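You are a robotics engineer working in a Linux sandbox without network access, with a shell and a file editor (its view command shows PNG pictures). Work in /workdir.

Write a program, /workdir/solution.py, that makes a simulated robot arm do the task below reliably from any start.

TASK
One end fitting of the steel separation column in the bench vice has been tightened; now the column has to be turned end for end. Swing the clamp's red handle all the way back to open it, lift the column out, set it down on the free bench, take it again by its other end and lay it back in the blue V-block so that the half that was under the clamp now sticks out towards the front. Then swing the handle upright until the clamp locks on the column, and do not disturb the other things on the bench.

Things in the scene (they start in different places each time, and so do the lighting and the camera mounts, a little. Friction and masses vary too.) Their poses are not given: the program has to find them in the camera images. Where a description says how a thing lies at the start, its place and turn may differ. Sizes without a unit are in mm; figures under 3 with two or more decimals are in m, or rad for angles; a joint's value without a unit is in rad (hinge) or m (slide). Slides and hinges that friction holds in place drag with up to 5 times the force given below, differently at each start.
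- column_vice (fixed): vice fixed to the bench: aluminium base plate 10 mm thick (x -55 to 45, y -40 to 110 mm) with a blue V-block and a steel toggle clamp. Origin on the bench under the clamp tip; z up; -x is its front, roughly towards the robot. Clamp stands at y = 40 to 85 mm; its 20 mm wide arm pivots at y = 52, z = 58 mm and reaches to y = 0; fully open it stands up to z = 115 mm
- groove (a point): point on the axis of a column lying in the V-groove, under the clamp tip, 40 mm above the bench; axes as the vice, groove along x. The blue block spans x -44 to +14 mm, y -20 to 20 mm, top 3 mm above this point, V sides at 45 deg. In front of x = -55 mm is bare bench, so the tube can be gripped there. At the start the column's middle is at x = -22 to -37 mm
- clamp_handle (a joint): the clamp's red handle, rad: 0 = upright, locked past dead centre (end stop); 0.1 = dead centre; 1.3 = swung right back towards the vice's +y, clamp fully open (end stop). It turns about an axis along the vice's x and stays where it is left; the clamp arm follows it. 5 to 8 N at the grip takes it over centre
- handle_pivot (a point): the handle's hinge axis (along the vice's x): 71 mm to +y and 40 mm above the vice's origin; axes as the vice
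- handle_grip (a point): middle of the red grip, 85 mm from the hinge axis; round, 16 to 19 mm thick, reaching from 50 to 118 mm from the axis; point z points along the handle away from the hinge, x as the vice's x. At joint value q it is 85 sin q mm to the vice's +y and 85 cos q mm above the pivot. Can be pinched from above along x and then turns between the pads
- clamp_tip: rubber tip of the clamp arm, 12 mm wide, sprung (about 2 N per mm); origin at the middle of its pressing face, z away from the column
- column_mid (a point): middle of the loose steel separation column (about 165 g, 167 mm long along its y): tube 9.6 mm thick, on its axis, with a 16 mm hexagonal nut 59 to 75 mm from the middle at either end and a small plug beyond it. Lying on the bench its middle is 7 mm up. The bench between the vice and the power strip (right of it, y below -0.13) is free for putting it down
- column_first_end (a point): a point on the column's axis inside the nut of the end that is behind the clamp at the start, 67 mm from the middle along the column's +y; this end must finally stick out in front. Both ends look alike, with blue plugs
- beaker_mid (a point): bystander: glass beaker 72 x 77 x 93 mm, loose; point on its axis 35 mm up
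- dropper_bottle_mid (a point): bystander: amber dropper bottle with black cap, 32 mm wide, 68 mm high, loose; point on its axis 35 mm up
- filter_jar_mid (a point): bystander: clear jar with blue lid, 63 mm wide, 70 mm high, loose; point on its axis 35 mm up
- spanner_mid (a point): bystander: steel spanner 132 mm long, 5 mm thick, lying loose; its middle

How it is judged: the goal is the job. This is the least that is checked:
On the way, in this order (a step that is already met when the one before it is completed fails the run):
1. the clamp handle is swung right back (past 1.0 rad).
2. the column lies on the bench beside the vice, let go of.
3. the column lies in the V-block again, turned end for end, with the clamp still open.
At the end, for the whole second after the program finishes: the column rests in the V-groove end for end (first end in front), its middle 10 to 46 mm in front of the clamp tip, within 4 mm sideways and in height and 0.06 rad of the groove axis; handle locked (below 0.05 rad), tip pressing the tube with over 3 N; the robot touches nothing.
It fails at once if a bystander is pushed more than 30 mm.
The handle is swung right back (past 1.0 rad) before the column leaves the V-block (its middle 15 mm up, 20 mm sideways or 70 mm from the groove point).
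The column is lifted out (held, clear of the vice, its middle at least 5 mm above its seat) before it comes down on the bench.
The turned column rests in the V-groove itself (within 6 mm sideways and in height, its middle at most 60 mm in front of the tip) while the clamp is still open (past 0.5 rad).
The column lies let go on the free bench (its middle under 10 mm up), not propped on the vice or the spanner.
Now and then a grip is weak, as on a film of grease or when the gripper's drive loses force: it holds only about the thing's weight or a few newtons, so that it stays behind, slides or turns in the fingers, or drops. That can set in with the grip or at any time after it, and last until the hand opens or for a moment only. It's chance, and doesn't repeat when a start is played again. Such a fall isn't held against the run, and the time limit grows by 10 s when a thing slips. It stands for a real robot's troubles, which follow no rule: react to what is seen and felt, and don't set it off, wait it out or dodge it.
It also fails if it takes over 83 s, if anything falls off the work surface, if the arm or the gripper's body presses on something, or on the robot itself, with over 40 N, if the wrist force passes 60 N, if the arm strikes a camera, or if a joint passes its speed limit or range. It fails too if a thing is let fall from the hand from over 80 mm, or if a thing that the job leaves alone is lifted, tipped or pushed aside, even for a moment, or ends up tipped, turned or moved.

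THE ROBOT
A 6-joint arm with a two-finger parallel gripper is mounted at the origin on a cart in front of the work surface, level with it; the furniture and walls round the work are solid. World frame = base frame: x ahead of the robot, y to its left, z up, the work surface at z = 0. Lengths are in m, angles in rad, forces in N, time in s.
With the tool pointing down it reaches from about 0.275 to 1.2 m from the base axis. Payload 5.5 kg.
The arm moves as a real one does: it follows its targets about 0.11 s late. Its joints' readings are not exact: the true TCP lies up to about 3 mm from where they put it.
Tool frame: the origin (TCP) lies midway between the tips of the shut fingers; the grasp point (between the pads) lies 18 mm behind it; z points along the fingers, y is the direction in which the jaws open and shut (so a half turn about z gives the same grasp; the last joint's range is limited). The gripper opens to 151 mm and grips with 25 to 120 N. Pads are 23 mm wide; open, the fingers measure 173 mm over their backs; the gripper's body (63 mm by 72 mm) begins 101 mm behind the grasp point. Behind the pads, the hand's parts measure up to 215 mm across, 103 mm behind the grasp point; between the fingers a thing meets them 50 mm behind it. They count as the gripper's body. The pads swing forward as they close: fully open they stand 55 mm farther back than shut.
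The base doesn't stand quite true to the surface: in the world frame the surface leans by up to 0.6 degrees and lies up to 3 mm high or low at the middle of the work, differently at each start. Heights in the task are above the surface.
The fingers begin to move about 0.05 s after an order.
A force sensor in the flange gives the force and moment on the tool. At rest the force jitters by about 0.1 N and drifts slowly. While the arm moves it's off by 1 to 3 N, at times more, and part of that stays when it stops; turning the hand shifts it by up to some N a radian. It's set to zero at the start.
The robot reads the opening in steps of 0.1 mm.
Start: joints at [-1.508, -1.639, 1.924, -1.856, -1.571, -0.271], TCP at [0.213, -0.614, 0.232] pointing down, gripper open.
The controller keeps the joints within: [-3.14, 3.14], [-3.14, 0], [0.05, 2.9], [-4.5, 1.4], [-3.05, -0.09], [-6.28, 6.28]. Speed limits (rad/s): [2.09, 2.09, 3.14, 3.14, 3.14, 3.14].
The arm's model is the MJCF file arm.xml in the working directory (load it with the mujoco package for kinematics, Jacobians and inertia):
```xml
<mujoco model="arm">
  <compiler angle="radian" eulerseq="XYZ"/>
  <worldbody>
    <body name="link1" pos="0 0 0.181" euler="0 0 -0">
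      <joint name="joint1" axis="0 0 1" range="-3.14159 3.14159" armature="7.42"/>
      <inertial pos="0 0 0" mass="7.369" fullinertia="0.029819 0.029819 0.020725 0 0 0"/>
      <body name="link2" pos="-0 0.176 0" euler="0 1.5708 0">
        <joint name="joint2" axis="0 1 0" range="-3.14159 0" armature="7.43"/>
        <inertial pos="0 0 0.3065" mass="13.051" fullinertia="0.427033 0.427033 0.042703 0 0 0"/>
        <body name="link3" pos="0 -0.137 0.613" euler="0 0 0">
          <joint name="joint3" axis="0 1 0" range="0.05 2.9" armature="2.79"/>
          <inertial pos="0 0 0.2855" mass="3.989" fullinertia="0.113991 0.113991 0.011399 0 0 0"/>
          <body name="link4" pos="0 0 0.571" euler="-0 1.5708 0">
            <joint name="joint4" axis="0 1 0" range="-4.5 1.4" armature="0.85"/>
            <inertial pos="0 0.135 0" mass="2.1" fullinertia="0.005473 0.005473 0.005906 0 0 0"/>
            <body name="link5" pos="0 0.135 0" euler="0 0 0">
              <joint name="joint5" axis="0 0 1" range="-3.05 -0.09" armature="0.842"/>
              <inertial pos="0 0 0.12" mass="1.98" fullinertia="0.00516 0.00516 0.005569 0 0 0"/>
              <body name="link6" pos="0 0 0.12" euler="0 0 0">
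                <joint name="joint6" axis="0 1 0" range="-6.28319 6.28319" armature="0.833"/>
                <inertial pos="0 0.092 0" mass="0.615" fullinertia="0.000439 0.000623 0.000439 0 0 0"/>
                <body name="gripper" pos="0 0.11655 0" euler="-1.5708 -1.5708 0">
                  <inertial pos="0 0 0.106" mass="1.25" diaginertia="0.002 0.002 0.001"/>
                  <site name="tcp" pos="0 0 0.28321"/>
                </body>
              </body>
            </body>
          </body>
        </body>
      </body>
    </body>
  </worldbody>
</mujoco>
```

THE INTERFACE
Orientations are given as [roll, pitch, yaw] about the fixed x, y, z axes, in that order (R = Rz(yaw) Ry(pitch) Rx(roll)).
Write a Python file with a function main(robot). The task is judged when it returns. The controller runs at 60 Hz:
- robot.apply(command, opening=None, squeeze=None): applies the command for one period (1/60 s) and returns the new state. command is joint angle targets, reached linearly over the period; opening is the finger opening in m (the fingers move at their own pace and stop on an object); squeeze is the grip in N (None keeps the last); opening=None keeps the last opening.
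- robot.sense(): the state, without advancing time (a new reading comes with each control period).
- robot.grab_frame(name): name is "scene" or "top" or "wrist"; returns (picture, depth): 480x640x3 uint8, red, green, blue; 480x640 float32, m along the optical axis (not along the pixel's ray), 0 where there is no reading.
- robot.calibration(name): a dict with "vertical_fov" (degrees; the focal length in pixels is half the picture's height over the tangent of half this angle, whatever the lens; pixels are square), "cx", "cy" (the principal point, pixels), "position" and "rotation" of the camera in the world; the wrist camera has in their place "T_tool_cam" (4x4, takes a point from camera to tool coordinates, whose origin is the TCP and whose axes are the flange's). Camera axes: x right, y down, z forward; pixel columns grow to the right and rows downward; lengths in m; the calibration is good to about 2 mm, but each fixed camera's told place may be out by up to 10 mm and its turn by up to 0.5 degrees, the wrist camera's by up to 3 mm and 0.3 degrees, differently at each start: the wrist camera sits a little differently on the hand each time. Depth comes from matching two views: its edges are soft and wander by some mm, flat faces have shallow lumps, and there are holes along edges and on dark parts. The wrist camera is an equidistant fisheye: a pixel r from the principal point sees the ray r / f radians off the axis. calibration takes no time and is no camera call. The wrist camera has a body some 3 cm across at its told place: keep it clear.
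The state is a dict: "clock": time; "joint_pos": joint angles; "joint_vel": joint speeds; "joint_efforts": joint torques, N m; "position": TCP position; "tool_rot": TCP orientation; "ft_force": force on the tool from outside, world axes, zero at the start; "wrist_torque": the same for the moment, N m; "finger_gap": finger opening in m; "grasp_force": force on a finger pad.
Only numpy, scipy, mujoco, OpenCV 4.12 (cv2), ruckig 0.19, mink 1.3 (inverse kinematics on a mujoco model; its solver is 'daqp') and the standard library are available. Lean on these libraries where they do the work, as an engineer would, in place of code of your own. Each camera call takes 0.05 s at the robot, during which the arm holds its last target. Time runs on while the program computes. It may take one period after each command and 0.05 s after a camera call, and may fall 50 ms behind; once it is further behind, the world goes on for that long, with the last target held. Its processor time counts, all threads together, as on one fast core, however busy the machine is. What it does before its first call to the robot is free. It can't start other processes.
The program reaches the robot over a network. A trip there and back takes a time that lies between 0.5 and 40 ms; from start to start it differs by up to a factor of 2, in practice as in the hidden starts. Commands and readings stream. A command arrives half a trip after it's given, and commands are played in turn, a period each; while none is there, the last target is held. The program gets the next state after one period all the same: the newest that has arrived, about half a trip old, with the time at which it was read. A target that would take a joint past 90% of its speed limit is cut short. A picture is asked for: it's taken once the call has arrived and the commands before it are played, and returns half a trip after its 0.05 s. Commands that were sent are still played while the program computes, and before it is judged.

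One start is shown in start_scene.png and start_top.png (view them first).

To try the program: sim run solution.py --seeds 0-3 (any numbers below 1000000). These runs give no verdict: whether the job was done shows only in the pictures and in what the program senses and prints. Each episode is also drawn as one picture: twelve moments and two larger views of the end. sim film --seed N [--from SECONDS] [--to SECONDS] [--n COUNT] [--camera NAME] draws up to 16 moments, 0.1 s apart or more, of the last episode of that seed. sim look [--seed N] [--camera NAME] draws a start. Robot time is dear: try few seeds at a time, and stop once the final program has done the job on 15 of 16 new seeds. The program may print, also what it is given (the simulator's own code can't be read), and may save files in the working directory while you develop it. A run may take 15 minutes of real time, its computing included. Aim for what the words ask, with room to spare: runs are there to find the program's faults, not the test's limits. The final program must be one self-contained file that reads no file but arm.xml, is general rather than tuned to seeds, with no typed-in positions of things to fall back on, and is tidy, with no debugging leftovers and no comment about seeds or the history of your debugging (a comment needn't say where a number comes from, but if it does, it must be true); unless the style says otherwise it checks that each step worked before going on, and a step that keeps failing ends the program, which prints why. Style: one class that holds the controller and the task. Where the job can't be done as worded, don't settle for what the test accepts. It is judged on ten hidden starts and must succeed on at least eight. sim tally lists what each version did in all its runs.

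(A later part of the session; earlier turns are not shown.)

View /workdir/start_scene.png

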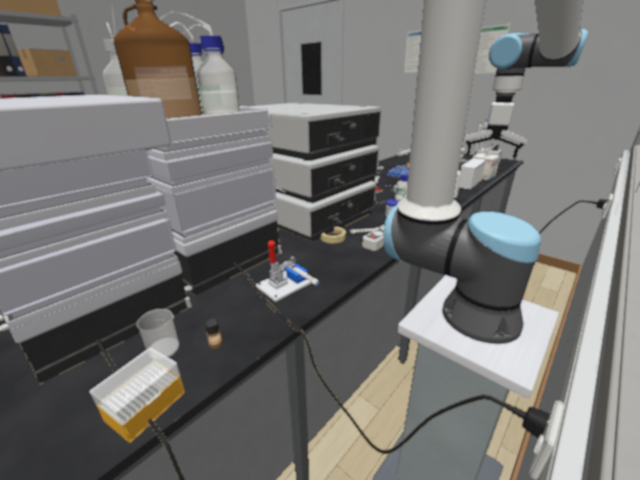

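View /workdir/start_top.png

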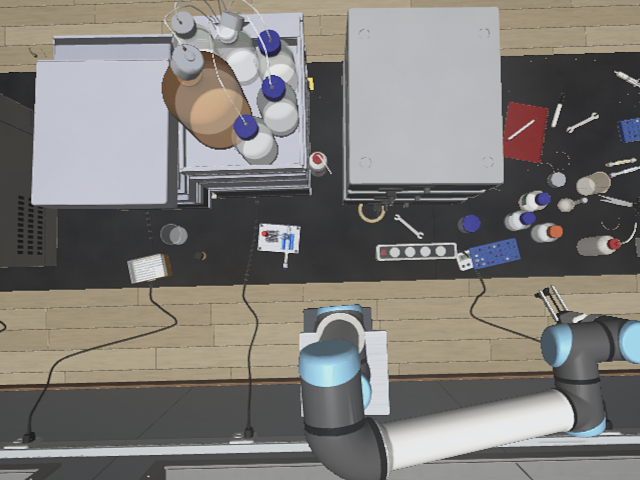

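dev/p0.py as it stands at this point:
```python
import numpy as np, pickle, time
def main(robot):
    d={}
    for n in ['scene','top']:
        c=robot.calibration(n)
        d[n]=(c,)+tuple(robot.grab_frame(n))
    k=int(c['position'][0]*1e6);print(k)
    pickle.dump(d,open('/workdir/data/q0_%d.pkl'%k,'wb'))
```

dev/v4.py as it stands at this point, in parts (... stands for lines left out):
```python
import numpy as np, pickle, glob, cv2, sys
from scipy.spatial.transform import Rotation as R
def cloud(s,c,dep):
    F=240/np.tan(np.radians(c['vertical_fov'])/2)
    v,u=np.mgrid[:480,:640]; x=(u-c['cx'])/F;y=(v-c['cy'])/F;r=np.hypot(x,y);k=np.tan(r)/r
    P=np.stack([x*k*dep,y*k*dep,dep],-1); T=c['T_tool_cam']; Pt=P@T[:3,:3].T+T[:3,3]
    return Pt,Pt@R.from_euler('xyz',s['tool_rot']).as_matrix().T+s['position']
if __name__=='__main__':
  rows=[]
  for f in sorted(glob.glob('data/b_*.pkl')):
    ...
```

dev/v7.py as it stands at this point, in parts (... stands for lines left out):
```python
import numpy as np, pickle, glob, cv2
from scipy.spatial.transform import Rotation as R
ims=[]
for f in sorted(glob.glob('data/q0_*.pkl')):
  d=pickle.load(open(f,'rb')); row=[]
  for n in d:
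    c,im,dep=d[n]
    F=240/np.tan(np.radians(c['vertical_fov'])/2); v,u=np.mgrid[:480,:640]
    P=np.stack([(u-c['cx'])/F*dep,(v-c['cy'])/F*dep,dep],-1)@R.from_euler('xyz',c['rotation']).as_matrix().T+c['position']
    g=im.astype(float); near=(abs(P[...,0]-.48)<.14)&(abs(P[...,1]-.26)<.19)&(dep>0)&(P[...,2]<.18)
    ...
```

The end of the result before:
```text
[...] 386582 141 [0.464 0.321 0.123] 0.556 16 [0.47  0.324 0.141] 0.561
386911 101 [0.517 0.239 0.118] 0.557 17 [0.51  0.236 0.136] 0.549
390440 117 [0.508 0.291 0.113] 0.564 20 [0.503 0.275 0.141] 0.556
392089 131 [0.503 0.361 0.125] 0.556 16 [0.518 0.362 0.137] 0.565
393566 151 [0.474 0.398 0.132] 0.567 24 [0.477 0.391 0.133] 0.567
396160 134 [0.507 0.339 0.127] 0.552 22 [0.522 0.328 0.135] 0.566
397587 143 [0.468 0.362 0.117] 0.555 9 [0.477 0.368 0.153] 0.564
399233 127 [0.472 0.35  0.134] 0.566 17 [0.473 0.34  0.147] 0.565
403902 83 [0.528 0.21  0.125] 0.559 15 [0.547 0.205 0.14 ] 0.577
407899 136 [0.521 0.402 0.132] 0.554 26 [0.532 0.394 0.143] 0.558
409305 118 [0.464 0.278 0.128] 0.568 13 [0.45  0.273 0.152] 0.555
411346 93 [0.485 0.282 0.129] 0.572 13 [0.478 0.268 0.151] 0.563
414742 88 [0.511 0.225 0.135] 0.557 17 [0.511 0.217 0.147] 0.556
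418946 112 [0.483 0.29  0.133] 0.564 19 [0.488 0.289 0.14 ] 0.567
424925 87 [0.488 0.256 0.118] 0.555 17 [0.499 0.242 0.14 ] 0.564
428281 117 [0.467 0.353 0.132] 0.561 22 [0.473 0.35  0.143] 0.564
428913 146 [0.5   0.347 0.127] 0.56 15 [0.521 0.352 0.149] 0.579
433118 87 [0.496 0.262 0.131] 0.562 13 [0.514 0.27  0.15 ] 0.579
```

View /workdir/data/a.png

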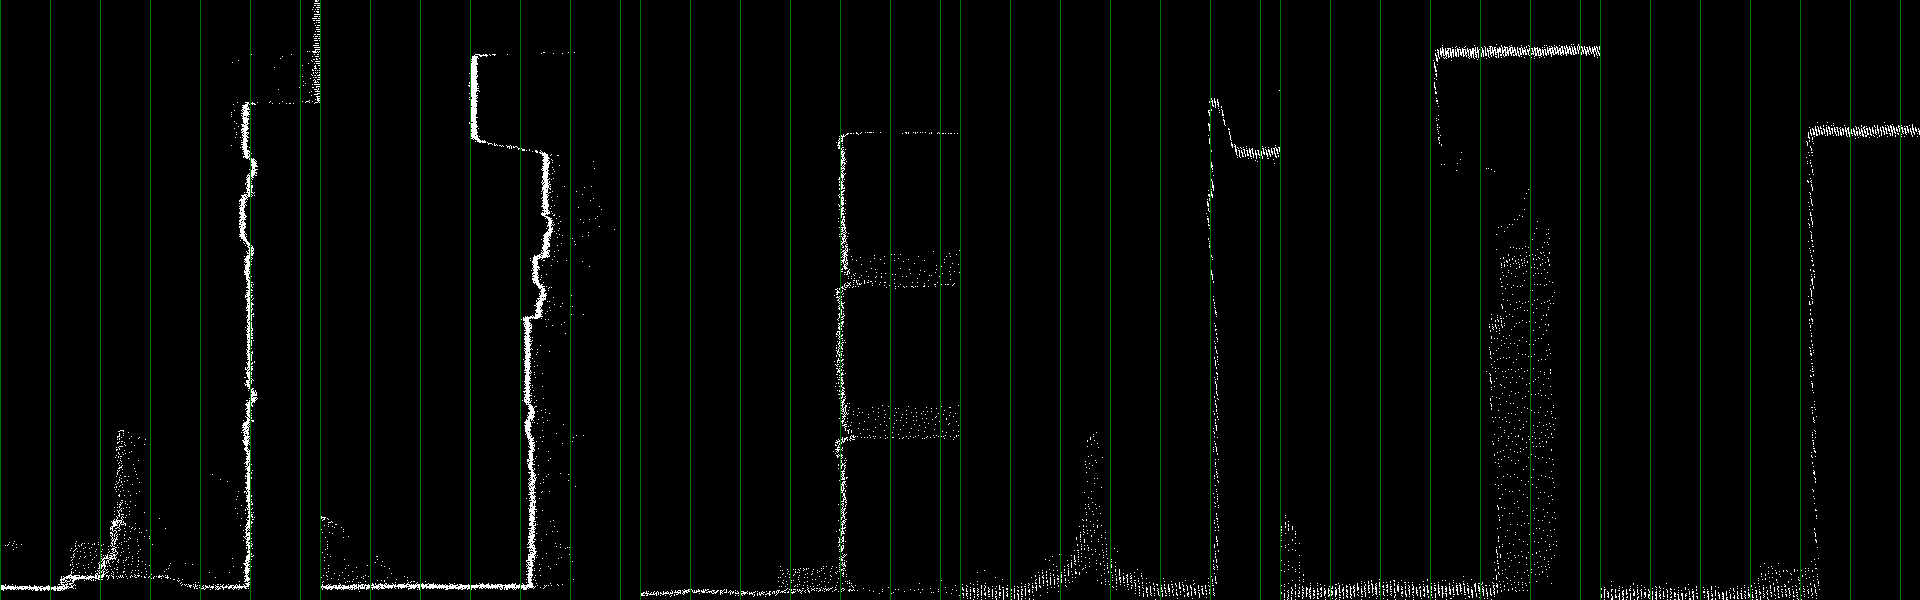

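```bash
cd /workdir; cat > solution.py <<'E'
"""Turn the separation column end for end in the bench vice.

A hand pose is (x, y, z, yaw, lean): the TCP, the heading of the tool's x axis (the
wrist camera's side), and how far the hand leans from the vertical towards that side.
"""
from collections import deque
from types import SimpleNamespace

import cv2
import mujoco
import numpy as np
from scipy.spatial import cKDTree
from scipy.spatial.transform import Rotation

DT = 1 / 60
UP = np.array([0.0, 0.0, 1.0])

# The cell. A window pane that the cameras cannot see stands behind the cart.
PANE_X = -0.256
FREE_BENCH_MIN_Y = -0.13
ELBOW_RADIUS = 0.06
WANTED_CLEARANCE = 0.03
LEAST_ELBOW_CLEARANCE = 0.016

# The hand. Its outline is a set of balls (x, y, z, radius) in the tool frame.
GRASP_POINT = 0.018
PAD_HALF_WIDTH = 0.0115
HAND_BALLS = np.array([
    [0, 0.020, -0.02, 0.012], [0, -0.020, -0.02, 0.012],
    [0, 0.032, -0.07, 0.020], [0, -0.032, -0.07, 0.020],
    [0, 0, -0.13, 0.045], [0, 0, -0.19, 0.045], [0, 0, -0.25, 0.045],
    [0, 0, -0.32, 0.050], [0, 0, -0.40, 0.065], [0.078, 0.011, -0.223, 0.025]])

# The vice, in its own frame. Boxes are (lowest corner, highest corner).
PLATE = ((-0.055, -0.040, 0.0), (0.045, 0.110, 0.010))
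BLOCK = ((-0.044, -0.020, 0.0), (0.014, 0.020, 0.043))
CLAMP = ((-0.022, 0.038, 0.0), (0.022, 0.090, 0.120))
WHOLE_VICE = ((-0.125, -0.040, 0.0), (0.065, 0.110, 0.160))
SEAT = np.array([-0.028, 0.0, 0.040])
PIVOT = np.array([0.0, 0.071, 0.040])
HANDLE_REACH = 0.085
HANDLE_RADIUS = 0.009
HANDLE_OPEN = 1.3
HANDLE_LOCKED = 0.0

# The column.
TUBE_RADIUS = 0.0048
NUT_RADIUS = 0.0075
NUT_START = 0.059
PLUG_AT = 0.0795
LYING_HEIGHT = 0.007

# How the job is done.
HANDLE_OPENING = 0.040
HANDLE_SQUEEZE = 30.0
HANDLE_STANDOFF = 0.070
COLUMN_OPENING = 0.028
COLUMN_SQUEEZE = 60.0
TUBE_DEPTH = 0.0055         # tube axis behind the fingertips, shallow enough to lay it flat
HOVER = 0.045
CARRY_HEIGHT = 0.068
OVER_OPEN_CLAMP = 0.140
OVER_HANDLE = 0.185
BESIDE_GROOVE = 0.065
BUMP_FORCE = 14.0
TOUCH_FORCE = 2.5
CREEP_SPEED = 0.004
HANDLE_TRIES = 4
COLUMN_TRIES = 7


class Setback(Exception):
    """A step did not work; it may be tried again."""


class GiveUp(Exception):
    """The job cannot be finished."""


class ColumnTurner:
    """Controller, perception and task sequence."""

    def __init__(self, robot):
        self.robot = robot
        self.model = mujoco.MjModel.from_xml_path("arm.xml")
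        self.data = mujoco.MjData(self.model)
        self.lenses = {name: self.lens_rays(name) for name in ("scene", "top", "wrist")}
        self.state = robot.sense()
        self.joints = np.array(self.state["joint_pos"])
        self.pose = np.r_[self.state["position"], self.state["tool_rot"][2], 0.0]
        self.trail = deque([self.pose], maxlen=18)
        self.force_drift = np.zeros(3)
        self.opening = 0.0
        self.squeeze = HANDLE_SQUEEZE
        self.camera_shift = np.zeros(3)     # correction of the wrist camera's place, tool frame
        self.bench_z = 0.0
        self.obstacles = None
        self.spot = None                    # where the column's middle is put on the bench
        self.vice = None
        self.seat = None                    # where the column's middle goes in the V-block
        self.column = None                  # .mid, and .axis pointing at the first end
        self.carried = None                 # the same in the tool frame, while it is held
        self.view = None

    def say(self, text):
        print(f"[{self.state['clock']:5.1f} s] {text}")

    # ------------------------------------------------------------------ geometry

    @staticmethod
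    def rotation(pose):
        cy, sy, cl, sl = np.cos(pose[3]), np.sin(pose[3]), np.cos(pose[4]), np.sin(pose[4])
        return np.array([[cy * cl, sy, -cy * sl], [sy * cl, -cy, -sy * sl], [-sl, 0.0, -cl]])

    @staticmethod
    def raised(pose, height):
        return pose + np.array([0, 0, height, 0, 0])

    def drawn_back(self, pose, distance):
        return np.r_[pose[:3] - distance * self.rotation(pose)[:, 2], pose[3:]]

    @staticmethod
    def heading(direction):
        return np.arctan2(direction[1], direction[0])

    @staticmethod
    def inside(points, box, margin):
        return np.all((points > np.array(box[0]) - margin) & (points < np.array(box[1]) + margin), -1)

    def in_vice(self, points):
        return (points - self.vice.origin) @ self.vice.axes

    def from_vice(self, point):
        return self.vice.origin + self.vice.axes @ point

    # ---------------------------------------------------------------- kinematics

    def solve(self, pose, joints):
        """Inverse kinematics by Newton steps from the given joints."""
        model, data = self.model, self.data
        wanted, joints, jacobian = self.rotation(pose), joints.copy(), np.zeros((6, 6))
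        for _ in range(40):
            data.qpos[:] = joints
            mujoco.mj_kinematics(model, data)
            turn = cv2.Rodrigues(wanted @ data.site_xmat[0].reshape(3, 3).T)[0].ravel()
            error = np.r_[pose[:3] - data.site_xpos[0], turn]
            if np.abs(error).max() < 2e-5:
                return joints
            mujoco.mj_comPos(model, data)
            mujoco.mj_jacSite(model, data, jacobian[:3], jacobian[3:], 0)
            change = np.linalg.solve(jacobian, error)
            joints += change / max(1.0, np.abs(change).max() / 0.5)
        raise GiveUp(f"the arm cannot reach {np.round(pose, 3)}")

    def elbow_clearance(self, pose):
        seed = self.joints.copy()
        seed[5] -= pose[3] - self.pose[3]
        self.solve(pose, seed)
        upper_arm, forearm = self.data.body("link2"), self.data.body("link3")
        length = self.model.body("link3").pos[2]
        rearmost = min(upper_arm.xpos[0] + length * upper_arm.xmat[2], forearm.xpos[0])
        return rearmost - ELBOW_RADIUS - PANE_X

    def hand_clearances(self, pose):
        centres = pose[:3] + HAND_BALLS[:, :3] @ self.rotation(pose).T
        distances = self.obstacles.query(centres, k=[3], distance_upper_bound=0.12)[0][:, 0]
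        return distances - HAND_BALLS[:, 3]

    def best_lean(self, poses_for, leans):
        """The least lean that keeps elbow and hand clear in all of poses_for(lean)."""
        def cost(lean):
            gaps = np.concatenate([np.r_[self.elbow_clearance(pose), self.hand_clearances(pose)]
                                   for pose in poses_for(lean)])
            return np.sum(np.maximum(WANTED_CLEARANCE - gaps, 0) ** 2) + (0.015 * lean) ** 2
        return min(leans, key=cost)

    def off_pane(self, pose):
        """The pose, moved ahead as far as is needed to keep the elbow off the pane."""
        pose = np.array(pose, float)
        while (lack := LEAST_ELBOW_CLEARANCE + 0.005 - self.elbow_clearance(pose)) > 0:
            pose[0] += lack + 0.001
        return pose

    # -------------------------------------------------------------------- motion

    def step(self, pose):
        self.pose = np.array(pose, float)
        self.trail.append(self.pose)
        self.joints = self.solve(self.pose, self.joints)
        self.state = self.robot.apply(self.joints, opening=self.opening, squeeze=self.squeeze)
        self.force_drift += (self.state["ft_force"] - self.force_drift) * DT / 0.4

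    def wait(self, seconds):
        """Hold still; returns the mean force over the last tenth of a second."""
        forces = []
        for _ in range(round(seconds / DT)):
            self.step(self.pose)
            forces.append(self.state["ft_force"])
        return np.mean(forces[-6:], axis=0)

    @staticmethod
    def ease(fraction):
        s = np.clip(fraction, 0, 1)
        return s ** 3 * (10 - 15 * s + 6 * s * s)

    def plan(self, goals, speed):
        """Minimum-jerk legs that overlap at the corners and bow away from the pane."""
        legs, start, end_time, last_duration = [], self.pose, 0.0, 0.0
        for goal in goals:
            change = goal - start
            length, turn = np.linalg.norm(change[:3]), np.hypot(change[3], 2 * change[4])
            if length < 1e-4 and turn < 1e-3:
                continue
            duration = max(0.25, 1.9 * length / speed, 2.4 * np.sqrt(length),
                           1.9 * turn / 2.2, 0.9 * np.sqrt(turn))
            bow = max((self.off_pane(start + s * change)[0] - start[0] - s * change[0] - 0.005)
                      / (4 * s * (1 - s)) for s in (0.2, 0.35, 0.5, 0.65, 0.8))
            begin = end_time - 0.35 * min(duration, last_duration)
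            legs.append((begin, duration, change, max(bow, 0.0)))
            start, end_time, last_duration = goal, begin + duration, duration
        times = np.arange(1, np.ceil(end_time / DT) + 1) * DT
        path = np.tile(self.pose, (len(times), 1))
        for begin, duration, change, bow in legs:
            s = self.ease((times - begin) / duration)
            path += np.outer(s, change)
            path[:, 0] += bow * 4 * s * (1 - s)
        return path

    def move(self, *goals, speed=0.5):
        """Move through the goals; stops with a Setback on a bump or if the column is lost."""
        if self.elbow_clearance(goals[-1]) < LEAST_ELBOW_CLEARANCE - 0.006:
            raise Setback("the elbow would come too near the pane")
        for pose in self.plan(goals, speed):
            self.step(pose)
            if np.linalg.norm(self.state["ft_force"] - self.force_drift) > BUMP_FORCE:
                for earlier in list(self.trail)[-8::-1]:
                    self.step(earlier)
                self.wait(0.3)
                raise Setback("the hand met something")
            if self.carried:
                self.track_carried()

    def travel(self, goal, height):
        """Go to the goal by way of the given height above the bench."""
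        level = self.bench_z + height
        ways = [self.off_pane(np.r_[pose[:2], level, pose[3:]])
                for pose in (self.pose, goal) if pose[2] < level - 0.002]
        self.move(*ways, goal)

    def creep_down(self, distance):
        """Go down slowly until something is felt; returns the TCP's height there, or None."""
        rest = self.wait(0.2)[2]
        for _ in range(round(distance / CREEP_SPEED / DT)):
            self.step(self.raised(self.pose, -CREEP_SPEED * DT))
            if self.state["ft_force"][2] - rest > TOUCH_FORCE:
                height = self.state["position"][2]
                self.step(np.r_[self.pose[:2], height + 0.0004, self.pose[3:]])
                return height
            rest += (self.state["ft_force"][2] - rest) * DT / 0.5
        return None

    def set_fingers(self, opening, squeeze):
        """Order the fingers and wait until they have come to rest."""
        self.opening, self.squeeze = opening, squeeze
        self.wait(0.2)
        for _ in range(15):
            gap = self.state["finger_gap"]
            self.wait(0.07)
            if abs(self.state["finger_gap"] - gap) < 0.0003:
                break

    # -------------------------------------------------------------------- vision

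    def lens_rays(self, name):
        """Each pixel's ray in the camera frame, scaled to unit depth."""
        told = self.robot.calibration(name)
        focal = 240 / np.tan(np.radians(told["vertical_fov"]) / 2)
        rows, columns = np.mgrid[:480, :640]
        x, y = (columns - told["cx"]) / focal, (rows - told["cy"]) / focal
        if name == "wrist":
            angle = np.maximum(np.hypot(x, y), 1e-9)
            x, y = x * np.tan(angle) / angle, y * np.tan(angle) / angle
        return np.stack([x, y, np.ones_like(x)], -1).astype(np.float32)

    def grab(self, name):
        """A picture as world points, with rays and colour classes."""
        told = self.robot.calibration(name)
        picture, depth = self.robot.grab_frame(name)
        self.state = self.robot.sense()
        tcp = np.array(self.state["position"])
        tool = Rotation.from_euler("xyz", self.state["tool_rot"]).as_matrix()
        if name == "wrist":
            mount = np.array(told["T_tool_cam"])
            eye, turn = tcp + tool @ (mount[:3, 3] + self.camera_shift), tool @ mount[:3, :3]
        else:
            eye, turn = told["position"], Rotation.from_euler("xyz", told["rotation"]).as_matrix()
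        rays = cv2.transform(self.lenses[name], turn)
        red, green, blue = cv2.split(picture.astype(np.float32))
        return SimpleNamespace(
            eye=np.array(eye), rays=rays, depth=depth, valid=depth > 0, tcp=tcp, tool=tool,
            points=rays * depth[..., None] + np.float32(eye), grey=(red + green + blue) / 3,
            red=red > 1.8 * np.maximum(green, blue) + 15,
            blue=(blue > 1.35 * red + 15) & (blue > 1.2 * green + 10))

    def fit_bench(self, view, near, reach):
        """Fit the bench's plane round a place; adds heights above it and a brightness mask."""
        points, grey = view.points[::4, ::4], view.grey[::4, ::4]
        chosen = (view.valid[::4, ::4] & (np.abs(points[..., 2] - self.bench_z) < 0.025)
                  & (np.linalg.norm(points[..., :2] - near[:2], axis=-1) < reach))
        if chosen.sum() < 200:
            raise Setback("the bench is not in view")
        bench_grey = np.median(grey[chosen])
        points = points[chosen & (grey < 1.3 * bench_grey)].astype(float)
        for _ in range(4):
            terms = np.c_[points[:, :2], np.ones(len(points))]
            plane = np.linalg.lstsq(terms, points[:, 2], rcond=None)[0]
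            misfit = np.abs(points[:, 2] - terms @ plane)
            points = points[misfit < 3.5 * np.median(misfit)]
        view.plane = plane
        view.height = view.points @ np.float32([-plane[0], -plane[1], 1]) - np.float32(plane[2])
        view.bright = view.grey > 1.5 * bench_grey + 10

    @staticmethod
    def bench_height(view, place):
        return view.plane @ [place[0], place[1], 1.0]

    @staticmethod
    def onto_level(view, mask, height):
        """Where the masked pixels' rays meet the level at this height above the bench."""
        normal = np.array([-view.plane[0], -view.plane[1], 1.0])
        rays = view.rays[mask]
        return view.eye + rays * ((view.plane[2] + height - normal @ view.eye) / (rays @ normal))[:, None]

    @staticmethod
    def onto_axis(view, points, radius):
        """Points on a rod's near side, pushed back so that on average they lie on its axis."""
        rays = points - view.eye
        return points + rays * (np.pi / 4 * radius / np.linalg.norm(rays, axis=1))[:, None]

    @staticmethod
    def blobs(view, mask, least, most):
        """The median point of each connected patch of the mask whose area is in range."""
        _, labels, stats, _ = cv2.connectedComponentsWithStats(mask.astype(np.uint8))
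        centres = []
        for label, (left, top, width, height, area) in enumerate(stats):
            window = np.s_[top:top + height, left:left + width]
            if label and least <= area <= most:
                centres.append(np.median(view.points[window][labels[window] == label], axis=0))
        return np.array(centres, float).reshape(-1, 3)

    def look(self):
        self.wait(0.25)
        self.view = self.grab("wrist")
        self.fit_bench(self.view, self.pose, 0.22)
        return self.view

    def set_vice(self, view, place, yaw):
        normal = np.array([-view.plane[0], -view.plane[1], 1.0])
        normal /= np.linalg.norm(normal)
        side = np.cross(normal, [np.cos(yaw), np.sin(yaw), 0.0])
        side /= np.linalg.norm(side)
        self.vice = SimpleNamespace(origin=np.r_[place[:2], self.bench_height(view, place)], yaw=yaw,
                                    axes=np.column_stack([np.cross(side, normal), side, normal]))

    def find_vice_roughly(self, top):
        """The vice is where a tall red thing stands at the right distance from a low blue one."""
        z = top.points[..., 2]
        handles = self.blobs(top, top.red & top.valid & (z > 0.07) & (z < 0.19), 3, 80)
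        joined = cv2.morphologyEx(np.uint8(top.blue & (z > 0.01) & (z < 0.07)),
                                  cv2.MORPH_CLOSE, np.ones((5, 5), np.uint8))
        blocks = self.blobs(top, (joined > 0) & top.valid, 40, 300)
        block_centre = np.mean(BLOCK, axis=0)
        offset = (PIVOT - block_centre)[:2]
        pairs = [(abs(np.linalg.norm((handle - block)[:2]) - np.linalg.norm(offset)), handle, block)
                 for handle in handles for block in blocks]
        misfit, handle, block = min(pairs, key=lambda pair: pair[0], default=(np.inf, None, None))
        if misfit > 0.02:
            raise Setback("the top camera does not show the vice")
        yaw = self.heading(handle - block) - self.heading(offset)
        self.fit_bench(top, block, 0.3)
        self.set_vice(top, handle[:2] - PIVOT[1] * np.array([-np.sin(yaw), np.cos(yaw)]), yaw)

    def find_vice(self, view):
        """Fit the outline of the bright base plate."""
        mask = view.valid & view.bright & ~view.blue & (np.abs(view.height - PLATE[1][2]) < 0.004)
        mask = cv2.morphologyEx(np.uint8(mask), cv2.MORPH_OPEN, np.ones((3, 3), np.uint8)) > 0
        points = self.onto_level(view, mask, PLATE[1][2])
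        points = points[self.inside(self.in_vice(points), PLATE, 0.04)]
        if len(points) < 1000:
            raise Setback("the wrist camera does not show the vice")
        centre, _, degrees = cv2.minAreaRect(np.float32(points[:, :2]))
        yaw = self.vice.yaw + (np.radians(degrees) - self.vice.yaw + np.pi / 4) % (np.pi / 2) - np.pi / 4
        turn = np.array([[np.cos(yaw), -np.sin(yaw)], [np.sin(yaw), np.cos(yaw)]])
        size = np.ptp(points[:, :2] @ turn, axis=0)
        if np.abs(size - np.ptp(PLATE, axis=0)[:2]).max() > 0.007:
            raise Setback(f"the vice's plate measures {np.round(size, 3)}")
        self.set_vice(view, centre - turn @ np.mean(PLATE, axis=0)[:2], yaw)

    def find_handle(self, view):
        """The handle's angle, and its offset along the vice's x."""
        points = view.points[cv2.erode(np.uint8(view.red), np.ones((3, 3), np.uint8)).astype(bool) & view.valid]
        arm = self.in_vice(self.onto_axis(view, points, HANDLE_RADIUS)) - PIVOT
        reach = np.hypot(arm[:, 1], arm[:, 2])
        arm = arm[(np.abs(arm[:, 0]) < 0.02) & (reach > 0.045) & (reach < 0.125) & (arm[:, 2] > 0)]
        if len(arm) < 60:
            raise Setback("the handle is not in view")
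        return np.median(np.arctan2(arm[:, 1], arm[:, 2])), np.median(arm[:, 0])

    def find_column(self, view, least_length):
        """Find a bright rod that starts at a blue plug; returns whether there is one."""
        raised = view.valid & (view.height > 0.003) & (view.height < 0.12)
        local = self.in_vice(view.points[raised])
        loose = raised.copy()
        loose[raised] = ~(self.inside(local, PLATE, 0.003) | self.inside(local, CLAMP, 0.0))
        off_block = raised.copy()
        off_block[raised] = ~self.inside(local, BLOCK, 0.004)
        steel = view.points[loose & view.bright & ~view.blue & ~view.red].astype(float)
        plugs = self.blobs(view, view.blue & off_block, 8, 500)
        plugs = plugs[np.linalg.norm(plugs[:, :2] - view.tcp[:2], axis=1) < 0.32]
        rods = [rod for plug in plugs if (rod := self.fit_rod(view, steel, plug, plugs))]
        rod = max(rods, key=lambda rod: rod.length, default=None)
        if rod is None or rod.length < least_length:
            return False
        forwards = self.column.axis if self.column else self.vice.axes[:, 0]
        self.column = SimpleNamespace(mid=rod.mid, axis=np.copysign(1, rod.axis @ forwards) * rod.axis)
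        return True

    def fit_rod(self, view, steel, plug, plugs):
        """The column that starts at this plug, with the length of it that is seen, or None."""
        def split(points, origin, axis):
            along = (points - origin) @ axis
            return along, np.linalg.norm(points - origin - along[:, None] * axis, axis=1)

        def seen(points, axis):
            along, off = split(points, plug, axis)
            bins = along[(off < 0.006) & (along > 0) & (along < 2 * PLUG_AT)] // 0.005
            return 0.005 * len(np.unique(bins))

        distance = np.linalg.norm(steel - plug, axis=1)
        points = steel[distance < 2 * PLUG_AT + 0.01]
        aims = steel[(distance > 0.05) & (distance < 2 * PLUG_AT)] - plug
        if len(aims) < 50:
            return None
        aims = aims[::len(aims) // 80 + 1]
        few = points[::len(points) // 800 + 1]
        axis = max(aims / np.linalg.norm(aims, axis=1)[:, None], key=lambda aim: seen(few, aim))
        length, mid = seen(points, axis), plug + PLUG_AT * axis
        for _ in range(3):
            along, off = split(points, mid, axis)
            radius = np.where(np.abs(along) > NUT_START, NUT_RADIUS, TUBE_RADIUS)
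            on_rod = (off < radius + 0.004) & (np.abs(along) < PLUG_AT - 0.004)
            if on_rod.sum() < 100:
                return None
            core = self.onto_axis(view, points[on_rod], radius[on_rod])
            line = np.polyfit(along[on_rod], core, 1)
            mid, axis = line[1], line[0] / np.linalg.norm(line[0])
        along, off = split(points, mid, axis)
        if np.sum((off < 0.016) & (np.abs(along) < PLUG_AT)) > 1.6 * on_rod.sum():
            return None     # part of something wider
        along, off = split(self.onto_axis(view, plugs, 0.003), mid, axis)
        ends = along[(off < 0.008) & (np.abs(np.abs(along) - PLUG_AT) < 0.008)]
        if not len(ends):
            return None
        return SimpleNamespace(mid=mid + np.mean(ends - np.sign(ends) * PLUG_AT) * axis, axis=axis, length=length)

    # -------------------------------------------------------------------- survey

    def map_obstacles(self, views):
        """What the fixed cameras show standing on the bench, apart from the vice."""
        clouds, kernel = [], np.ones((3, 3), np.uint8)
        for view in views:
            smooth = cv2.morphologyEx(view.depth, cv2.MORPH_GRADIENT, kernel) < 0.04
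            points = view.points[::2, ::2][(view.valid & smooth)[::2, ::2]]
            points = points[self.inside(self.in_vice(points), ((-0.25, -0.6, 0.03), (0.35, 0.5, 0.7)), 0.0)]
            off_robot = points[:, 0] > self.vice.origin[0] - 0.1
            off_robot |= points[:, 2] < 0.12
            clouds.append(points[off_robot & ~self.inside(self.in_vice(points), WHOLE_VICE, 0.025)])
        self.obstacles = cKDTree(np.vstack(clouds))

    def choose_spot(self, top):
        """The place right of the vice with most bare bench round a column lying along y."""
        height = cv2.medianBlur(np.where(top.valid, top.height, np.float32(0)), 5)
        taken = self.onto_level(top, top.bright | (np.abs(height) > 0.015), 0.0)[:, :2]
        between = (FREE_BENCH_MIN_Y + self.vice.origin[1]) / 2
        taken = cKDTree(taken[np.linalg.norm(taken - [self.vice.origin[0], between], axis=1) < 0.4])
        nearest = self.off_pane([self.vice.origin[0] - 0.15, between, CARRY_HEIGHT + 0.02, -np.pi / 2, 0])[0]
        spots = np.array([(x, y) for x in nearest + np.arange(0, 0.06, 0.01)
                          for y in np.arange(FREE_BENCH_MIN_Y, self.vice.origin[1], 0.005)])
        outline = np.outer(np.linspace(-1, 1, 9), [0, PLUG_AT + 0.004])
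        room = taken.query(spots[:, None] + outline)[0].min(axis=1)
        if room.max() < 0.012:
            raise Setback("there is no free bench for the column")
        best = spots[np.argmax(np.minimum(room, 0.07) - 0.2 * spots[:, 0])]
        self.spot = np.r_[best, self.bench_z + LYING_HEIGHT]

    def survey(self):
        top = self.grab("top")
        self.find_vice_roughly(top)
        self.map_obstacles([top, self.grab("scene")])
        self.choose_spot(top)

    def calibrate(self):
        """Correct the wrist camera: sideways by the hand's symmetry, in height by a touch."""
        above = np.r_[self.spot[:2], 0.055, -np.pi / 2, 0.0]
        self.move(self.off_pane(self.raised(above, 0.055)), above)
        view = self.look()
        links = (view.points[view.valid & view.bright] - view.tcp) @ view.tool
        links = links[self.inside(links, ((0.012, -0.045, -0.125), (0.026, 0.045, -0.075)), 0.0), 1]
        if len(links) < 500:
            raise Setback("the wrist camera does not show the fingers")
        self.camera_shift[1] -= (np.median(links[links > 0]) + np.median(links[links < 0])) / 2
        seen = self.bench_height(view, self.spot)
        self.move(np.r_[above[:2], seen + 0.0045, above[3:]], speed=0.12)
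        felt = self.creep_down(0.010)
        self.move(self.raised(self.pose, 0.02))
        if felt is None:
            raise Setback("the bench is not where the wrist camera shows it")
        self.camera_shift[2] += seen - felt
        self.bench_z = felt
        self.spot[2] = felt + LYING_HEIGHT

    def inspect_vice(self):
        self.opening = HANDLE_OPENING
        place = self.from_vice(np.array([0.0, PIVOT[1], OVER_HANDLE]))
        yaw = self.vice.yaw - np.pi / 2
        lean = self.best_lean(lambda lean: [np.r_[place, yaw, lean]], np.arange(-0.45, 0.31, 0.05))
        self.travel(self.off_pane(np.r_[place, yaw, lean]), OVER_HANDLE)
        self.find_vice(self.look())
        if not self.find_column(self.view, 0.11):
            raise Setback("the column is not seen in the vice")
        self.say(f"vice at {np.round(self.vice.origin, 3)}, turned {self.vice.yaw:.2f} rad")

    # -------------------------------------------------------------------- handle

    def handle_pose(self, angle, lean, offset=0.0):
        grip = self.from_vice(PIVOT + [offset, HANDLE_REACH * np.sin(angle), HANDLE_REACH * np.cos(angle)])
        return self.drawn_back(np.r_[grip, self.vice.yaw - np.pi / 2, lean], -GRASP_POINT)

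    def work_handle(self, angle, goal):
        """Bring the handle from about this angle to the end stop at the goal."""
        def poses_for(lean):
            swing = [self.handle_pose(a, lean) for a in (HANDLE_LOCKED, 0.65, HANDLE_OPEN)]
            return swing + [self.drawn_back(pose, HANDLE_STANDOFF) for pose in swing]

        lean = self.best_lean(poses_for, np.arange(-0.5, 0.51, 0.1))
        self.opening = HANDLE_OPENING
        self.travel(self.off_pane(self.drawn_back(self.handle_pose(angle, lean), HANDLE_STANDOFF)), OVER_OPEN_CLAMP)
        angle, offset = self.find_handle(self.look())
        for _ in range(HANDLE_TRIES):
            at_stop = False
            try:
                grip = self.handle_pose(angle, lean, offset)
                self.move(self.off_pane(self.drawn_back(grip, HANDLE_STANDOFF)), grip, speed=0.2)
                at_stop = self.swing(angle, goal)
            except Setback as setback:
                self.say(f"setback: {setback}")
            self.set_fingers(HANDLE_OPENING, HANDLE_SQUEEZE)
            self.move(self.off_pane(self.drawn_back(self.pose, HANDLE_STANDOFF)))
            angle, offset = self.find_handle(self.look())
            self.say(f"handle at {angle:.3f} rad, {'on' if at_stop else 'not on'} its stop")
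            if abs(angle - goal) < (0.05 if at_stop else 0.025):
                return
        raise GiveUp(f"the handle stays at {angle:.2f} rad and does not go to {goal}")

    def swing(self, angle, goal):
        """Pinch the handle and lead it round, giving way to side forces; True if it stops dead."""
        rest = self.wait(0.25)
        across, lean = self.vice.axes[:, 0], self.pose[4]
        give = self.pose - self.handle_pose(angle, lean)

        def lead(to, directions):
            force = self.state["ft_force"] - rest
            for direction in directions:
                push = force @ direction
                give[:3] += direction * (push - np.clip(push, -2, 2)) * 0.00012 * DT
            self.step(self.handle_pose(to, lean) + give)
            return force

        self.squeeze = HANDLE_SQUEEZE
        for opening in np.r_[np.linspace(0.024, 0.010, 36), np.zeros(24)]:
            self.opening = opening
            lead(angle, [across])
        gap = self.state["finger_gap"]
        if not 0.013 < gap < 0.022:
            raise Setback(f"the fingers shut to {gap * 1000:.1f} mm on the handle")

        sense = np.sign(goal - angle)
        rate = 0.0
        while (left := sense * (goal - angle)) > -0.06:
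            rate = min(rate + 1.5 * DT, 0.75, np.sqrt(0.08 ** 2 + 2 * 1.0 * max(left - 0.06, 0)))
            angle += sense * rate * DT
            outwards = self.vice.axes @ [0, np.sin(angle), np.cos(angle)]
            drag = -lead(angle, [across, outwards]) @ (sense * np.cross(outwards, across))
            if self.state["finger_gap"] < gap - 0.003:
                raise Setback("the handle slid out of the fingers")
            if drag > (18.0 if left < 0.06 else 40.0):
                for _ in range(8):
                    angle -= sense * 0.002
                    lead(angle, [])
                return True
        return False

    # -------------------------------------------------------------------- column

    def grip_pose(self, side, distance, lean):
        """The hand on the half towards side * axis, with its camera facing the other half."""
        outwards = side * self.column.axis
        tube = self.column.mid + distance * outwards
        return self.drawn_back(np.r_[tube, self.heading(-outwards), lean], -TUBE_DEPTH)

    def support_under(self, pose):
        """The height of whatever the open fingers would come down on at this pose."""
        view = self.view
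        points = view.points[view.valid]
        points = points[np.abs(points[:, :2] - np.float32(pose[:2])).max(axis=1) < 0.07]
        points = points[~self.inside((points - view.tcp) @ view.tool, ((-0.05, -0.09, -0.3), (0.05, 0.09, 0.012)), 0.0)]
        x, y, z = np.abs((points - pose[:3]) @ self.rotation(np.r_[pose[:4], 0.0])).T
        under_tips = points[(x < 0.014) & (y > 0.011) & (y < 0.026), 2]
        under_links = points[(x < 0.030) & (y < 0.048), 2] - 0.045
        heights = np.sort(np.r_[under_tips, under_links, np.full(12, self.bench_height(view, pose))])
        return heights[-12]

    def choose_grip(self, side, distances):
        """The first of these distances from the middle at which the fingers have room, or None."""
        for distance in distances:
            pose = self.grip_pose(side, distance, 0.0)
            if pose[2] + TUBE_DEPTH - self.support_under(pose) > 0.0035:
                return distance
        return None

    def pose_to_lay(self, mid, yaw):
        """The hand pose that holds the carried column level with its middle here."""
        far = np.sign(self.carried.axis[0]) * self.carried.axis
        pose = np.array([0, 0, 0, yaw, np.clip(np.arctan2(-far[2], far[0]), -0.45, 0.45)])
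        pose[:3] = mid - self.rotation(pose) @ (self.carried.mid * [1, 0, 1])
        return pose

    def at_carry_height(self, pose):
        return np.r_[pose[:2], self.bench_z + CARRY_HEIGHT - TUBE_DEPTH, pose[3:]]

    def note_carried(self):
        turn = self.rotation(self.pose)
        self.carried = SimpleNamespace(mid=(self.column.mid - self.pose[:3]) @ turn, axis=self.column.axis @ turn)

    def track_carried(self):
        """Keep the column's estimate with the hand, so that its ends are known if it drops."""
        turn = self.rotation(self.trail[-min(12, len(self.trail))])
        self.column = SimpleNamespace(mid=self.state["position"] + turn @ self.carried.mid,
                                      axis=turn @ self.carried.axis)
        if self.state["finger_gap"] < 2 * TUBE_RADIUS - 0.003:
            self.carried = None
            raise Setback("the column slid out of the fingers")

    def check_carried(self):
        """Look at the column in the hand; returns whether it has kept its place there."""
        before = self.carried
        if not self.find_column(self.look(), 0.06):
            return False
        self.note_carried()
        turned = np.linalg.norm(self.carried.axis - before.axis)
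        shifted = np.linalg.norm(self.carried.mid - before.mid)
        return turned < 0.08 and shifted < 0.007

    def pick(self, side, distances, for_vice):
        """Take the column by one half and lift it to carrying height."""
        distance = self.choose_grip(side, distances)

        def poses_for(lean):
            poses = [self.raised(self.grip_pose(side, distance, lean), HOVER)]
            if for_vice:
                tube = self.from_vice(SEAT - [distance, BESIDE_GROOVE / 2, 0])
                poses.append(self.at_carry_height(np.r_[tube, self.vice.yaw, lean]))
            return poses

        lean = self.best_lean(poses_for, np.arange(-0.3, 0.36, 0.025))
        hover = self.off_pane(self.raised(self.grip_pose(side, distance, lean), HOVER))
        self.opening = COLUMN_OPENING
        self.travel(hover, self.height_between(self.pose, hover))
        if not self.find_column(self.look(), 0.11):
            raise Setback("the column is not where it was")
        if self.seat is None:
            rest = self.in_vice(self.column.mid) - SEAT
            self.seat = self.from_vice(SEAT + np.clip(rest * [0, 1, 1], -0.004, 0.004))
        distance = self.choose_grip(side, distances)
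        if distance is None:
            raise Setback("there is no room for the fingers")
        grip = self.grip_pose(side, distance, lean)
        touch_down = self.support_under(grip) + PAD_HALF_WIDTH * abs(np.sin(lean))
        over = self.raised(grip, 0.025)
        if grip[2] > touch_down + 0.003:
            self.move(over, grip, speed=0.15)
        else:
            self.move(over, np.r_[grip[:2], touch_down + 0.002, grip[3:]], speed=0.12)
            felt = self.creep_down(self.pose[2] - grip[2] + 0.002)
            if felt is not None:
                self.move(np.r_[grip[:2], felt + 0.0015, grip[3:]])
        self.set_fingers(0.0, COLUMN_SQUEEZE)
        if abs(self.state["finger_gap"] - 2 * TUBE_RADIUS) > 0.002:
            raise Setback(f"the fingers shut to {self.state['finger_gap'] * 1000:.1f} mm on the column")
        self.note_carried()
        taken_at = self.pose
        lifted = self.at_carry_height(taken_at)
        lifted[2] = max(lifted[2], taken_at[2] + 0.02)
        self.move(lifted, speed=0.15)
        if not self.check_carried():
            self.lay_down(taken_at)
            raise Setback("the column moved in the fingers as it was lifted")

    def height_between(self, start, goal):
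        """How high the empty hand must go between two poses."""
        way = self.in_vice(np.linspace(start[:3], goal[:3], 12))
        return OVER_OPEN_CLAMP if way[:, 1].max() > 0.012 else CARRY_HEIGHT

    def lay_down(self, pose):
        """Lower the column until it is felt to rest, and let go."""
        try:
            self.move(self.raised(pose, 0.0035), speed=0.08)
            self.creep_down(0.007)
        except Setback as setback:
            self.say(f"setback: {setback}")
        self.let_go()

    def let_go(self):
        self.carried = None
        self.set_fingers(COLUMN_OPENING, HANDLE_SQUEEZE)
        self.move(self.off_pane(self.raised(self.pose, HOVER)))

    def put_on_bench(self):
        """Lay the carried column on the free bench with its first end to the right."""
        yaw = -np.pi / 2 * np.sign(self.carried.axis[0])
        aside = max(self.in_vice(self.pose[:3])[1] + BESIDE_GROOVE, 0.0)
        self.move(self.off_pane(np.r_[self.pose[:3] - aside * self.vice.axes[:, 1], self.pose[3:]]),
                  self.off_pane(self.at_carry_height(self.pose_to_lay(self.spot, yaw))), speed=0.25)
        self.check_carried()
        self.lay_down(self.off_pane(self.pose_to_lay(self.spot, yaw)))

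    def put_in_vice(self):
        """Bring the carried column in from the open side of the V-block and lay it in."""
        try:
            for aside in (BESIDE_GROOVE, 0.0):
                pose = self.pose_to_lay(self.seat - aside * self.vice.axes[:, 1], self.vice.yaw)
                self.move(self.off_pane(self.at_carry_height(pose)), speed=0.25)
                if not self.check_carried():
                    raise Setback("the column moved in the fingers on the way")
        except Setback as setback:
            if not self.carried:
                raise
            self.say(f"setback: {setback}")
            self.put_on_bench()
        else:
            self.lay_down(self.pose_to_lay(self.seat, self.vice.yaw))

    def search_column(self):
        """Look for the column from here, then from above each place where it may be."""
        if self.find_column(self.look(), 0.11):
            return
        places = [(self.column.mid, self.pose[3]), (self.from_vice(SEAT), self.vice.yaw),
                  (self.spot, self.vice.yaw), (self.from_vice(SEAT), self.vice.yaw - np.pi / 2)]
        for place, yaw in places:
            tcp = np.r_[place[:2] - 0.05 * np.array([np.cos(yaw), np.sin(yaw)]), self.bench_z + OVER_OPEN_CLAMP]
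            lean = self.best_lean(lambda lean: [np.r_[tcp, yaw, lean]], np.arange(-0.3, 0.36, 0.05))
            self.travel(self.off_pane(np.r_[tcp, yaw, lean]), OVER_OPEN_CLAMP)
            if self.find_column(self.look(), 0.11):
                return
        raise GiveUp("the column cannot be found")

    def column_is_on_bench(self):
        ends = self.column.mid + np.outer(np.linspace(-PLUG_AT, PLUG_AT, 17), self.column.axis)
        height = self.column.mid[2] - self.bench_height(self.view, self.column.mid)
        beside = self.in_vice(ends)[:, 1].max() < PLATE[0][1] - NUT_RADIUS
        return beside and height < 0.0105 and abs(self.column.axis[2]) < 0.05

    def column_is_seated_turned(self):
        along, sideways, height = (self.column.mid - self.seat) @ self.vice.axes
        skew = np.linalg.norm(self.column.axis + self.vice.axes[:, 0])
        return abs(along) < 0.011 and abs(sideways) < 0.003 and abs(height) < 0.003 and skew < 0.045

    def turn_column(self):
        """Move the column on from wherever it is seen, until it lies turned in the V-block."""
        by_an_end = (0.040, 0.044, 0.035)
        anywhere = by_an_end + (0.025, 0.012, 0.0, -0.012, -0.025)
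        has_lain = False
        for _ in range(COLUMN_TRIES):
            try:
                facing = self.heading(-self.column.axis)
                if has_lain and abs(facing) < 2.1 and self.choose_grip(1, by_an_end) is not None:
                    self.pick(1, by_an_end, for_vice=True)
                    self.put_in_vice()
                else:
                    side = 1 if abs(facing) < np.pi / 2 else -1
                    if self.choose_grip(side, anywhere) is None:
                        raise GiveUp("the column lies where the fingers have no room")
                    self.pick(side, anywhere, for_vice=False)
                    self.put_on_bench()
            except Setback as setback:
                self.say(f"setback: {setback}")
                if self.carried:
                    self.lay_down(np.r_[self.pose[:2], self.spot[2], self.pose[3:]])
                elif self.opening < COLUMN_OPENING:
                    self.let_go()
            self.search_column()
            if self.column_is_on_bench():
                has_lain = True
                self.say("the column lies on the bench")
            elif has_lain and self.column_is_seated_turned():
                self.say("the column lies turned in the V-block")
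                return
        raise GiveUp("the column does not get back into the V-block")

    # ---------------------------------------------------------------------- task

    def attempt(self, action, tries=3):
        for _ in range(tries):
            try:
                return action()
            except Setback as setback:
                self.say(f"setback: {setback}")
                reason = setback
        raise GiveUp(reason)

    def run(self):
        try:
            self.attempt(self.survey)
            self.attempt(self.calibrate)
            self.attempt(self.inspect_vice)
            self.work_handle(HANDLE_LOCKED, HANDLE_OPEN)
            self.turn_column()
            self.work_handle(HANDLE_OPEN, HANDLE_LOCKED)
            if not (self.find_column(self.view, 0.11) and self.column_is_seated_turned()):
                raise GiveUp("the column is not seated under the locked clamp")
            self.say("done: the column is turned and clamped")
        except (GiveUp, Setback) as reason:
            self.say(f"gave up: {reason}")


def main(robot):
    ColumnTurner(robot).run()
E
cat > dev/wrap.py <<'E'
# builds a logging copy of the solution: python dev/wrap.py out.py [extra.py]
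import sys
src=open('solution.py').read().replace("def main(robot):\n    ColumnTurner(robot).run()\n","")
src+='''
import pickle, time, traceback
np.set_printoptions(suppress=True,precision=4,linewidth=200)
class Rec:
    def __init__(s,r): s.r=r; s.frames=[]; s.log=[]; s.hook=None
    def calibration(s,n): return s.r.calibration(n)
    def sense(s): return s.r.sense()
    def apply(s,q,opening=None,squeeze=None):
        if s.hook: opening,squeeze=s.hook(opening,squeeze)
        st=s.r.apply(q,opening=opening,squeeze=squeeze); s.log.append(np.r_[st['clock'],st['position'],st['ft_force'],st['finger_gap'],st['grasp_force'],s.c.pose,st['joint_pos']]); return st
    def grab_frame(s,n):
        f=s.r.grab_frame(n); s.frames.append((n,s.r.sense(),s.r.calibration(n),f[0],f[1])); return f
class Dbg(ColumnTurner):
    def find_column(s,v,l):
        ok=super().find_column(v,l)
        if ok: s.say(f"  col v {s.in_vice(s.column.mid)*1000} ax {s.column.axis@s.vice.axes} h {1000*(s.column.mid[2]-s.bench_height(v,s.column.mid)):.1f}"+(f" tool {(s.column.mid-s.pose[:3])@s.rotation(s.pose)*1000} {s.column.axis@s.rotation(s.pose)} was {s.carried.mid*1000} {s.carried.axis}" if s.carried else ''))
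        else: s.say('  no column')
        return ok
    def find_handle(s,v):
        r=super().find_handle(v); s.say(f"  handle {np.array(r)}"); return r
    def best_lean(s,f,l):
        r=super().best_lean(f,l); s.say(f"  lean {r:.2f} elbow {min(s.elbow_clearance(p) for p in f(r)):.3f} hand {min(s.hand_clearances(p).min() for p in f(r)):.3f}"); return r
    def creep_down(s,d):
        z=s.pose[2]; r=super().creep_down(d); s.say(f"  creep {None if r is None else round((z-r)*1000,1)} of {d*1000:.1f}"); return r
    def calibrate(s):
        super().calibrate(); s.say(f"  shift {s.camera_shift*1000} spot {s.spot}")
    def swing(s,a,g):
        s.say('  swing start'); r=super().swing(a,g); s.say('  swing end'); return r
EXTRA=None
def main(robot):
    r=Rec(robot); c=Dbg(r); r.c=c
    if EXTRA: EXTRA(r,c)
    try: c.run()
    except Exception: print(traceback.format_exc())
    k=int(robot.calibration('top')['position'][0]*1e6)
    L=np.array(r.log); el=[]
    for row in L[::6]:
        c.data.qpos[:]=row[-6:]; mujoco.mj_kinematics(c.model,c.data); d=c.data
        el.append(min(d.xpos[2][0]+.613*d.xmat[2][2],d.xpos[3][0]))
    F=L[:,4:7]; print('key',k,'min elbow',round(min(el),3),'peak F at',L[np.argmax(np.linalg.norm(F,axis=1)),0])
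    pickle.dump((r.frames,L,c.vice,c.camera_shift),open('/workdir/data/r_%d.pkl'%k,'wb'))
'''
if len(sys.argv)>2: src+=open(sys.argv[2]).read()
open(sys.argv[1],'w').write(src)
E
cat > dev/off.py <<'E'
import sys,glob,pickle,time; sys.path.insert(0,'.')
from solution import *
np.set_printoptions(suppress=True,precision=4,linewidth=200)
o=pickle.load(open(sorted(glob.glob('data/b_*.pkl'))[0],'rb'))
class Fake:
    def __init__(s): s.cal={'wrist':o[1][2]}; s.st=dict(o[0][1])
    def calibration(s,n): return s.cal[n]
    def sense(s): return s.st
    def grab_frame(s,n): return s.fr[n]
if __name__=='__main__':
  for f in sorted(glob.glob('data/q0_*.pkl')):
    d=pickle.load(open(f,'rb')); r=Fake(); r.cal.update({n:d[n][0] for n in d}); r.fr={n:d[n][1:] for n in d}
    c=ColumnTurner(r); t=time.process_time(); c.survey(); t=time.process_time()-t
    def pf(lean):
        sw=[c.handle_pose(a,lean) for a in (0,.65,1.3)]; return sw+[c.drawn_back(p,.07) for p in sw]
    t2=time.process_time();l=c.best_lean(pf,np.arange(-.5,.51,.1));t2=time.process_time()-t2
    print(f[8:14],c.vice.origin,round(c.vice.yaw,2),c.spot,round(t,2),round(t2,2),round(l,2),round(min(c.elbow_clearance(p) for p in pf(l)),3),np.min([c.hand_clearances(p) for p in pf(l)],0).round(3))
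  for f in sorted(glob.glob('data/b_*.pkl')):
    oo=pickle.load(open(f,'rb')); r=Fake(); r.cal.update(top=oo[0][2],scene=d['scene'][0]); r.fr={'top':oo[0][3:]}
    c=ColumnTurner(r); c.find_vice_roughly(c.grab('top')); print(c.vice.origin,c.vice.yaw)
    for n,s,cal,im,dep in oo[5:]:
        r.st=s;r.fr={'wrist':(im,dep)};t=time.process_time();v=c.grab('wrist');c.fit_bench(v,s['position'],.22);c.find_vice(v);ok=c.find_column(v,.11);t=time.process_time()-t
        print(n,c.vice.origin,c.vice.yaw,np.array(c.find_handle(v)),ok,c.in_vice(c.column.mid),c.column.axis@c.vice.axes,round(t,3))
E
python dev/off.py
```

```text
376297 [ 0.4892  0.2571 -0.0096] -0.2 [0.4919 0.025  0.007 ] 0.14 0.15 0.1 0.058 [  inf 0.1     inf 0.084   inf   inf   inf 0.052 0.035   inf]
386126 [0.4357 0.2518 0.0014] 0.21 [0.5   0.045 0.007] 0.14 0.21 -0.3 0.039 [inf inf inf inf inf inf inf inf inf inf]
386582 [ 0.4577  0.2542 -0.0033] -0.18 [0.4984 0.04   0.007 ] 0.11 0.14 -0.0 0.042 [  inf   inf   inf   inf   inf   inf   inf 0.048 0.028   inf]
386911 [ 0.49    0.1678 -0.007 ] -0.28 [ 0.4742 -0.005   0.007 ] 0.2 0.14 -0.0 0.061 [0.079 0.044   inf 0.065 0.069 0.069 0.064 0.059 0.046   inf]
390440 [0.4979 0.2024 0.0039] -0.06 [0.4814 0.005  0.007 ] 0.18 0.14 -0.0 0.056 [  inf   inf   inf 0.096   inf   inf   inf   inf 0.047   inf]
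392089 [ 0.4995  0.2928 -0.0011] -0.26 [0.4915 0.03   0.007 ] 0.18 0.14 0.2 0.058 [0.088 0.067 0.089 0.063 0.063 0.072   inf 0.061 0.045   inf]
393566 [ 0.4538  0.3225 -0.0032] -0.32 [0.5071 0.045  0.007 ] 0.16 0.14 0.2 0.025 [0.056 0.074 0.065 0.082   inf   inf   inf 0.066 0.05    inf]
396160 [ 0.5044  0.2588 -0.0007] -0.25 [0.4879 0.01   0.007 ] 0.18 0.14 0.1 0.073 [0.103 0.076   inf 0.057 0.061 0.066 0.06  0.049 0.033   inf]
397587 [ 0.4572  0.2989 -0.0001] -0.29 [0.5047 0.04   0.007 ] 0.15 0.14 0.2 0.016 [0.051 0.09  0.056 0.08    inf   inf   inf 0.064 0.049   inf]
399233 [0.4847 0.2702 0.0034] 0.16 [0.4945 0.02   0.007 ] 0.18 0.14 -0.0 0.05 [0.051 0.078 0.051 0.076   inf   inf   inf 0.065 0.046   inf]
403902 [0.5588 0.1352 0.0028] 0.18 [ 0.4594 -0.01    0.007 ] 0.17 0.13 -0.0 0.091 [0.1   0.063   inf 0.056 0.062 0.057 0.057 0.055 0.047 0.078]
407899 [ 0.5172  0.3243 -0.001 ] -0.21 [0.4855 0.015  0.007 ] 0.21 0.14 0.3 0.072 [0.072 0.036 0.08  0.03  0.036 0.045 0.065 0.057 0.042   inf]
409305 [0.4441 0.2016 0.0011] -0.09 [0.4842 0.02   0.007 ] 0.15 0.14 -0.2 0.045 [  inf   inf   inf   inf   inf   inf   inf 0.066 0.03    inf]
411346 [0.4701 0.1962 0.0001] -0.11 [0.4831 0.005  0.007 ] 0.15 0.18 -0.0 0.031 [  inf 0.093   inf 0.098   inf   inf   inf   inf   inf   inf]
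414742 [0.5123 0.1463 0.0057] 0.02 [ 0.4971 -0.03    0.007 ] 0.15 0.19 -0.0 0.053 [  inf 0.089   inf 0.09    inf   inf   inf   inf   inf   inf]
418946 [0.4729 0.2194 0.001 ] -0.21 [0.4888 0.02   0.007 ] 0.14 0.19 -0.0 0.047 [  inf 0.108   inf 0.1     inf   inf   inf 0.065 0.045   inf]
424925 [0.5059 0.1716 0.0029] 0.09 [ 0.4937 -0.01    0.007 ] 0.15 0.17 -0.0 0.047 [  inf 0.096   inf 0.095   inf   inf   inf   inf   inf   inf]
428281 [ 0.4593  0.28   -0.0026] -0.2 [0.5022 0.055  0.007 ] 0.15 0.19 0.1 0.034 [0.097   inf 0.094 0.097   inf   inf   inf 0.063 0.046   inf]
428913 [0.5085 0.2816 0.004 ] -0.18 [0.4882 0.03   0.007 ] 0.17 0.19 0.2 0.063 [0.101 0.073   inf 0.064 0.066 0.075   inf 0.064 0.049   inf]
433118 [0.4945 0.2013 0.0086] -0.27 [0.4818 0.02   0.007 ] 0.15 0.18 -0.0 0.065 [  inf 0.083   inf 0.069 0.074 0.075 0.069 0.064 0.05    inf]
[ 0.434   0.254  -0.0026] 0.23406364196952856
handle [0.4448 0.2475 0.001 ] 0.2632690366019528 [-0.0216  0.0011] True [-0.0339 -0.0001  0.0406] [ 0.9999 -0.0072 -0.0094] 0.084
colhi [0.4408 0.2432 0.0017] 0.256187791131973 [-0.02    0.0013] True [-0.0336  0.0001  0.0408] [ 0.9999  0.001  -0.0105] 0.072
col [0.4405 0.2441 0.0015] 0.2552517399430805 [-0.0211  0.0011] True [-0.0338 -0.0004  0.0411] [ 0.9999  0.0026 -0.0142] 0.082
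[0.5044 0.2029 0.0061] -0.36413724210847975
handle [0.507  0.2054 0.0064] -0.2954395065826486 [-0.0204  0.0001] True [-0.0245  0.0003  0.0401] [ 0.9999 -0.0098 -0.0025] 0.077
colhi [0.5034 0.2009 0.007 ] -0.30786701465144917 [-0.0258  0.0016] True [-0.0258 -0.0003  0.0404] [ 1.      0.003  -0.0065] 0.085
col [0.5038 0.2007 0.0063] -0.2949550775803632 [-0.0271  0.001 ] True [-0.0261  0.0002  0.0406] [ 0.9999 -0.0077 -0.0107] 0.099
```

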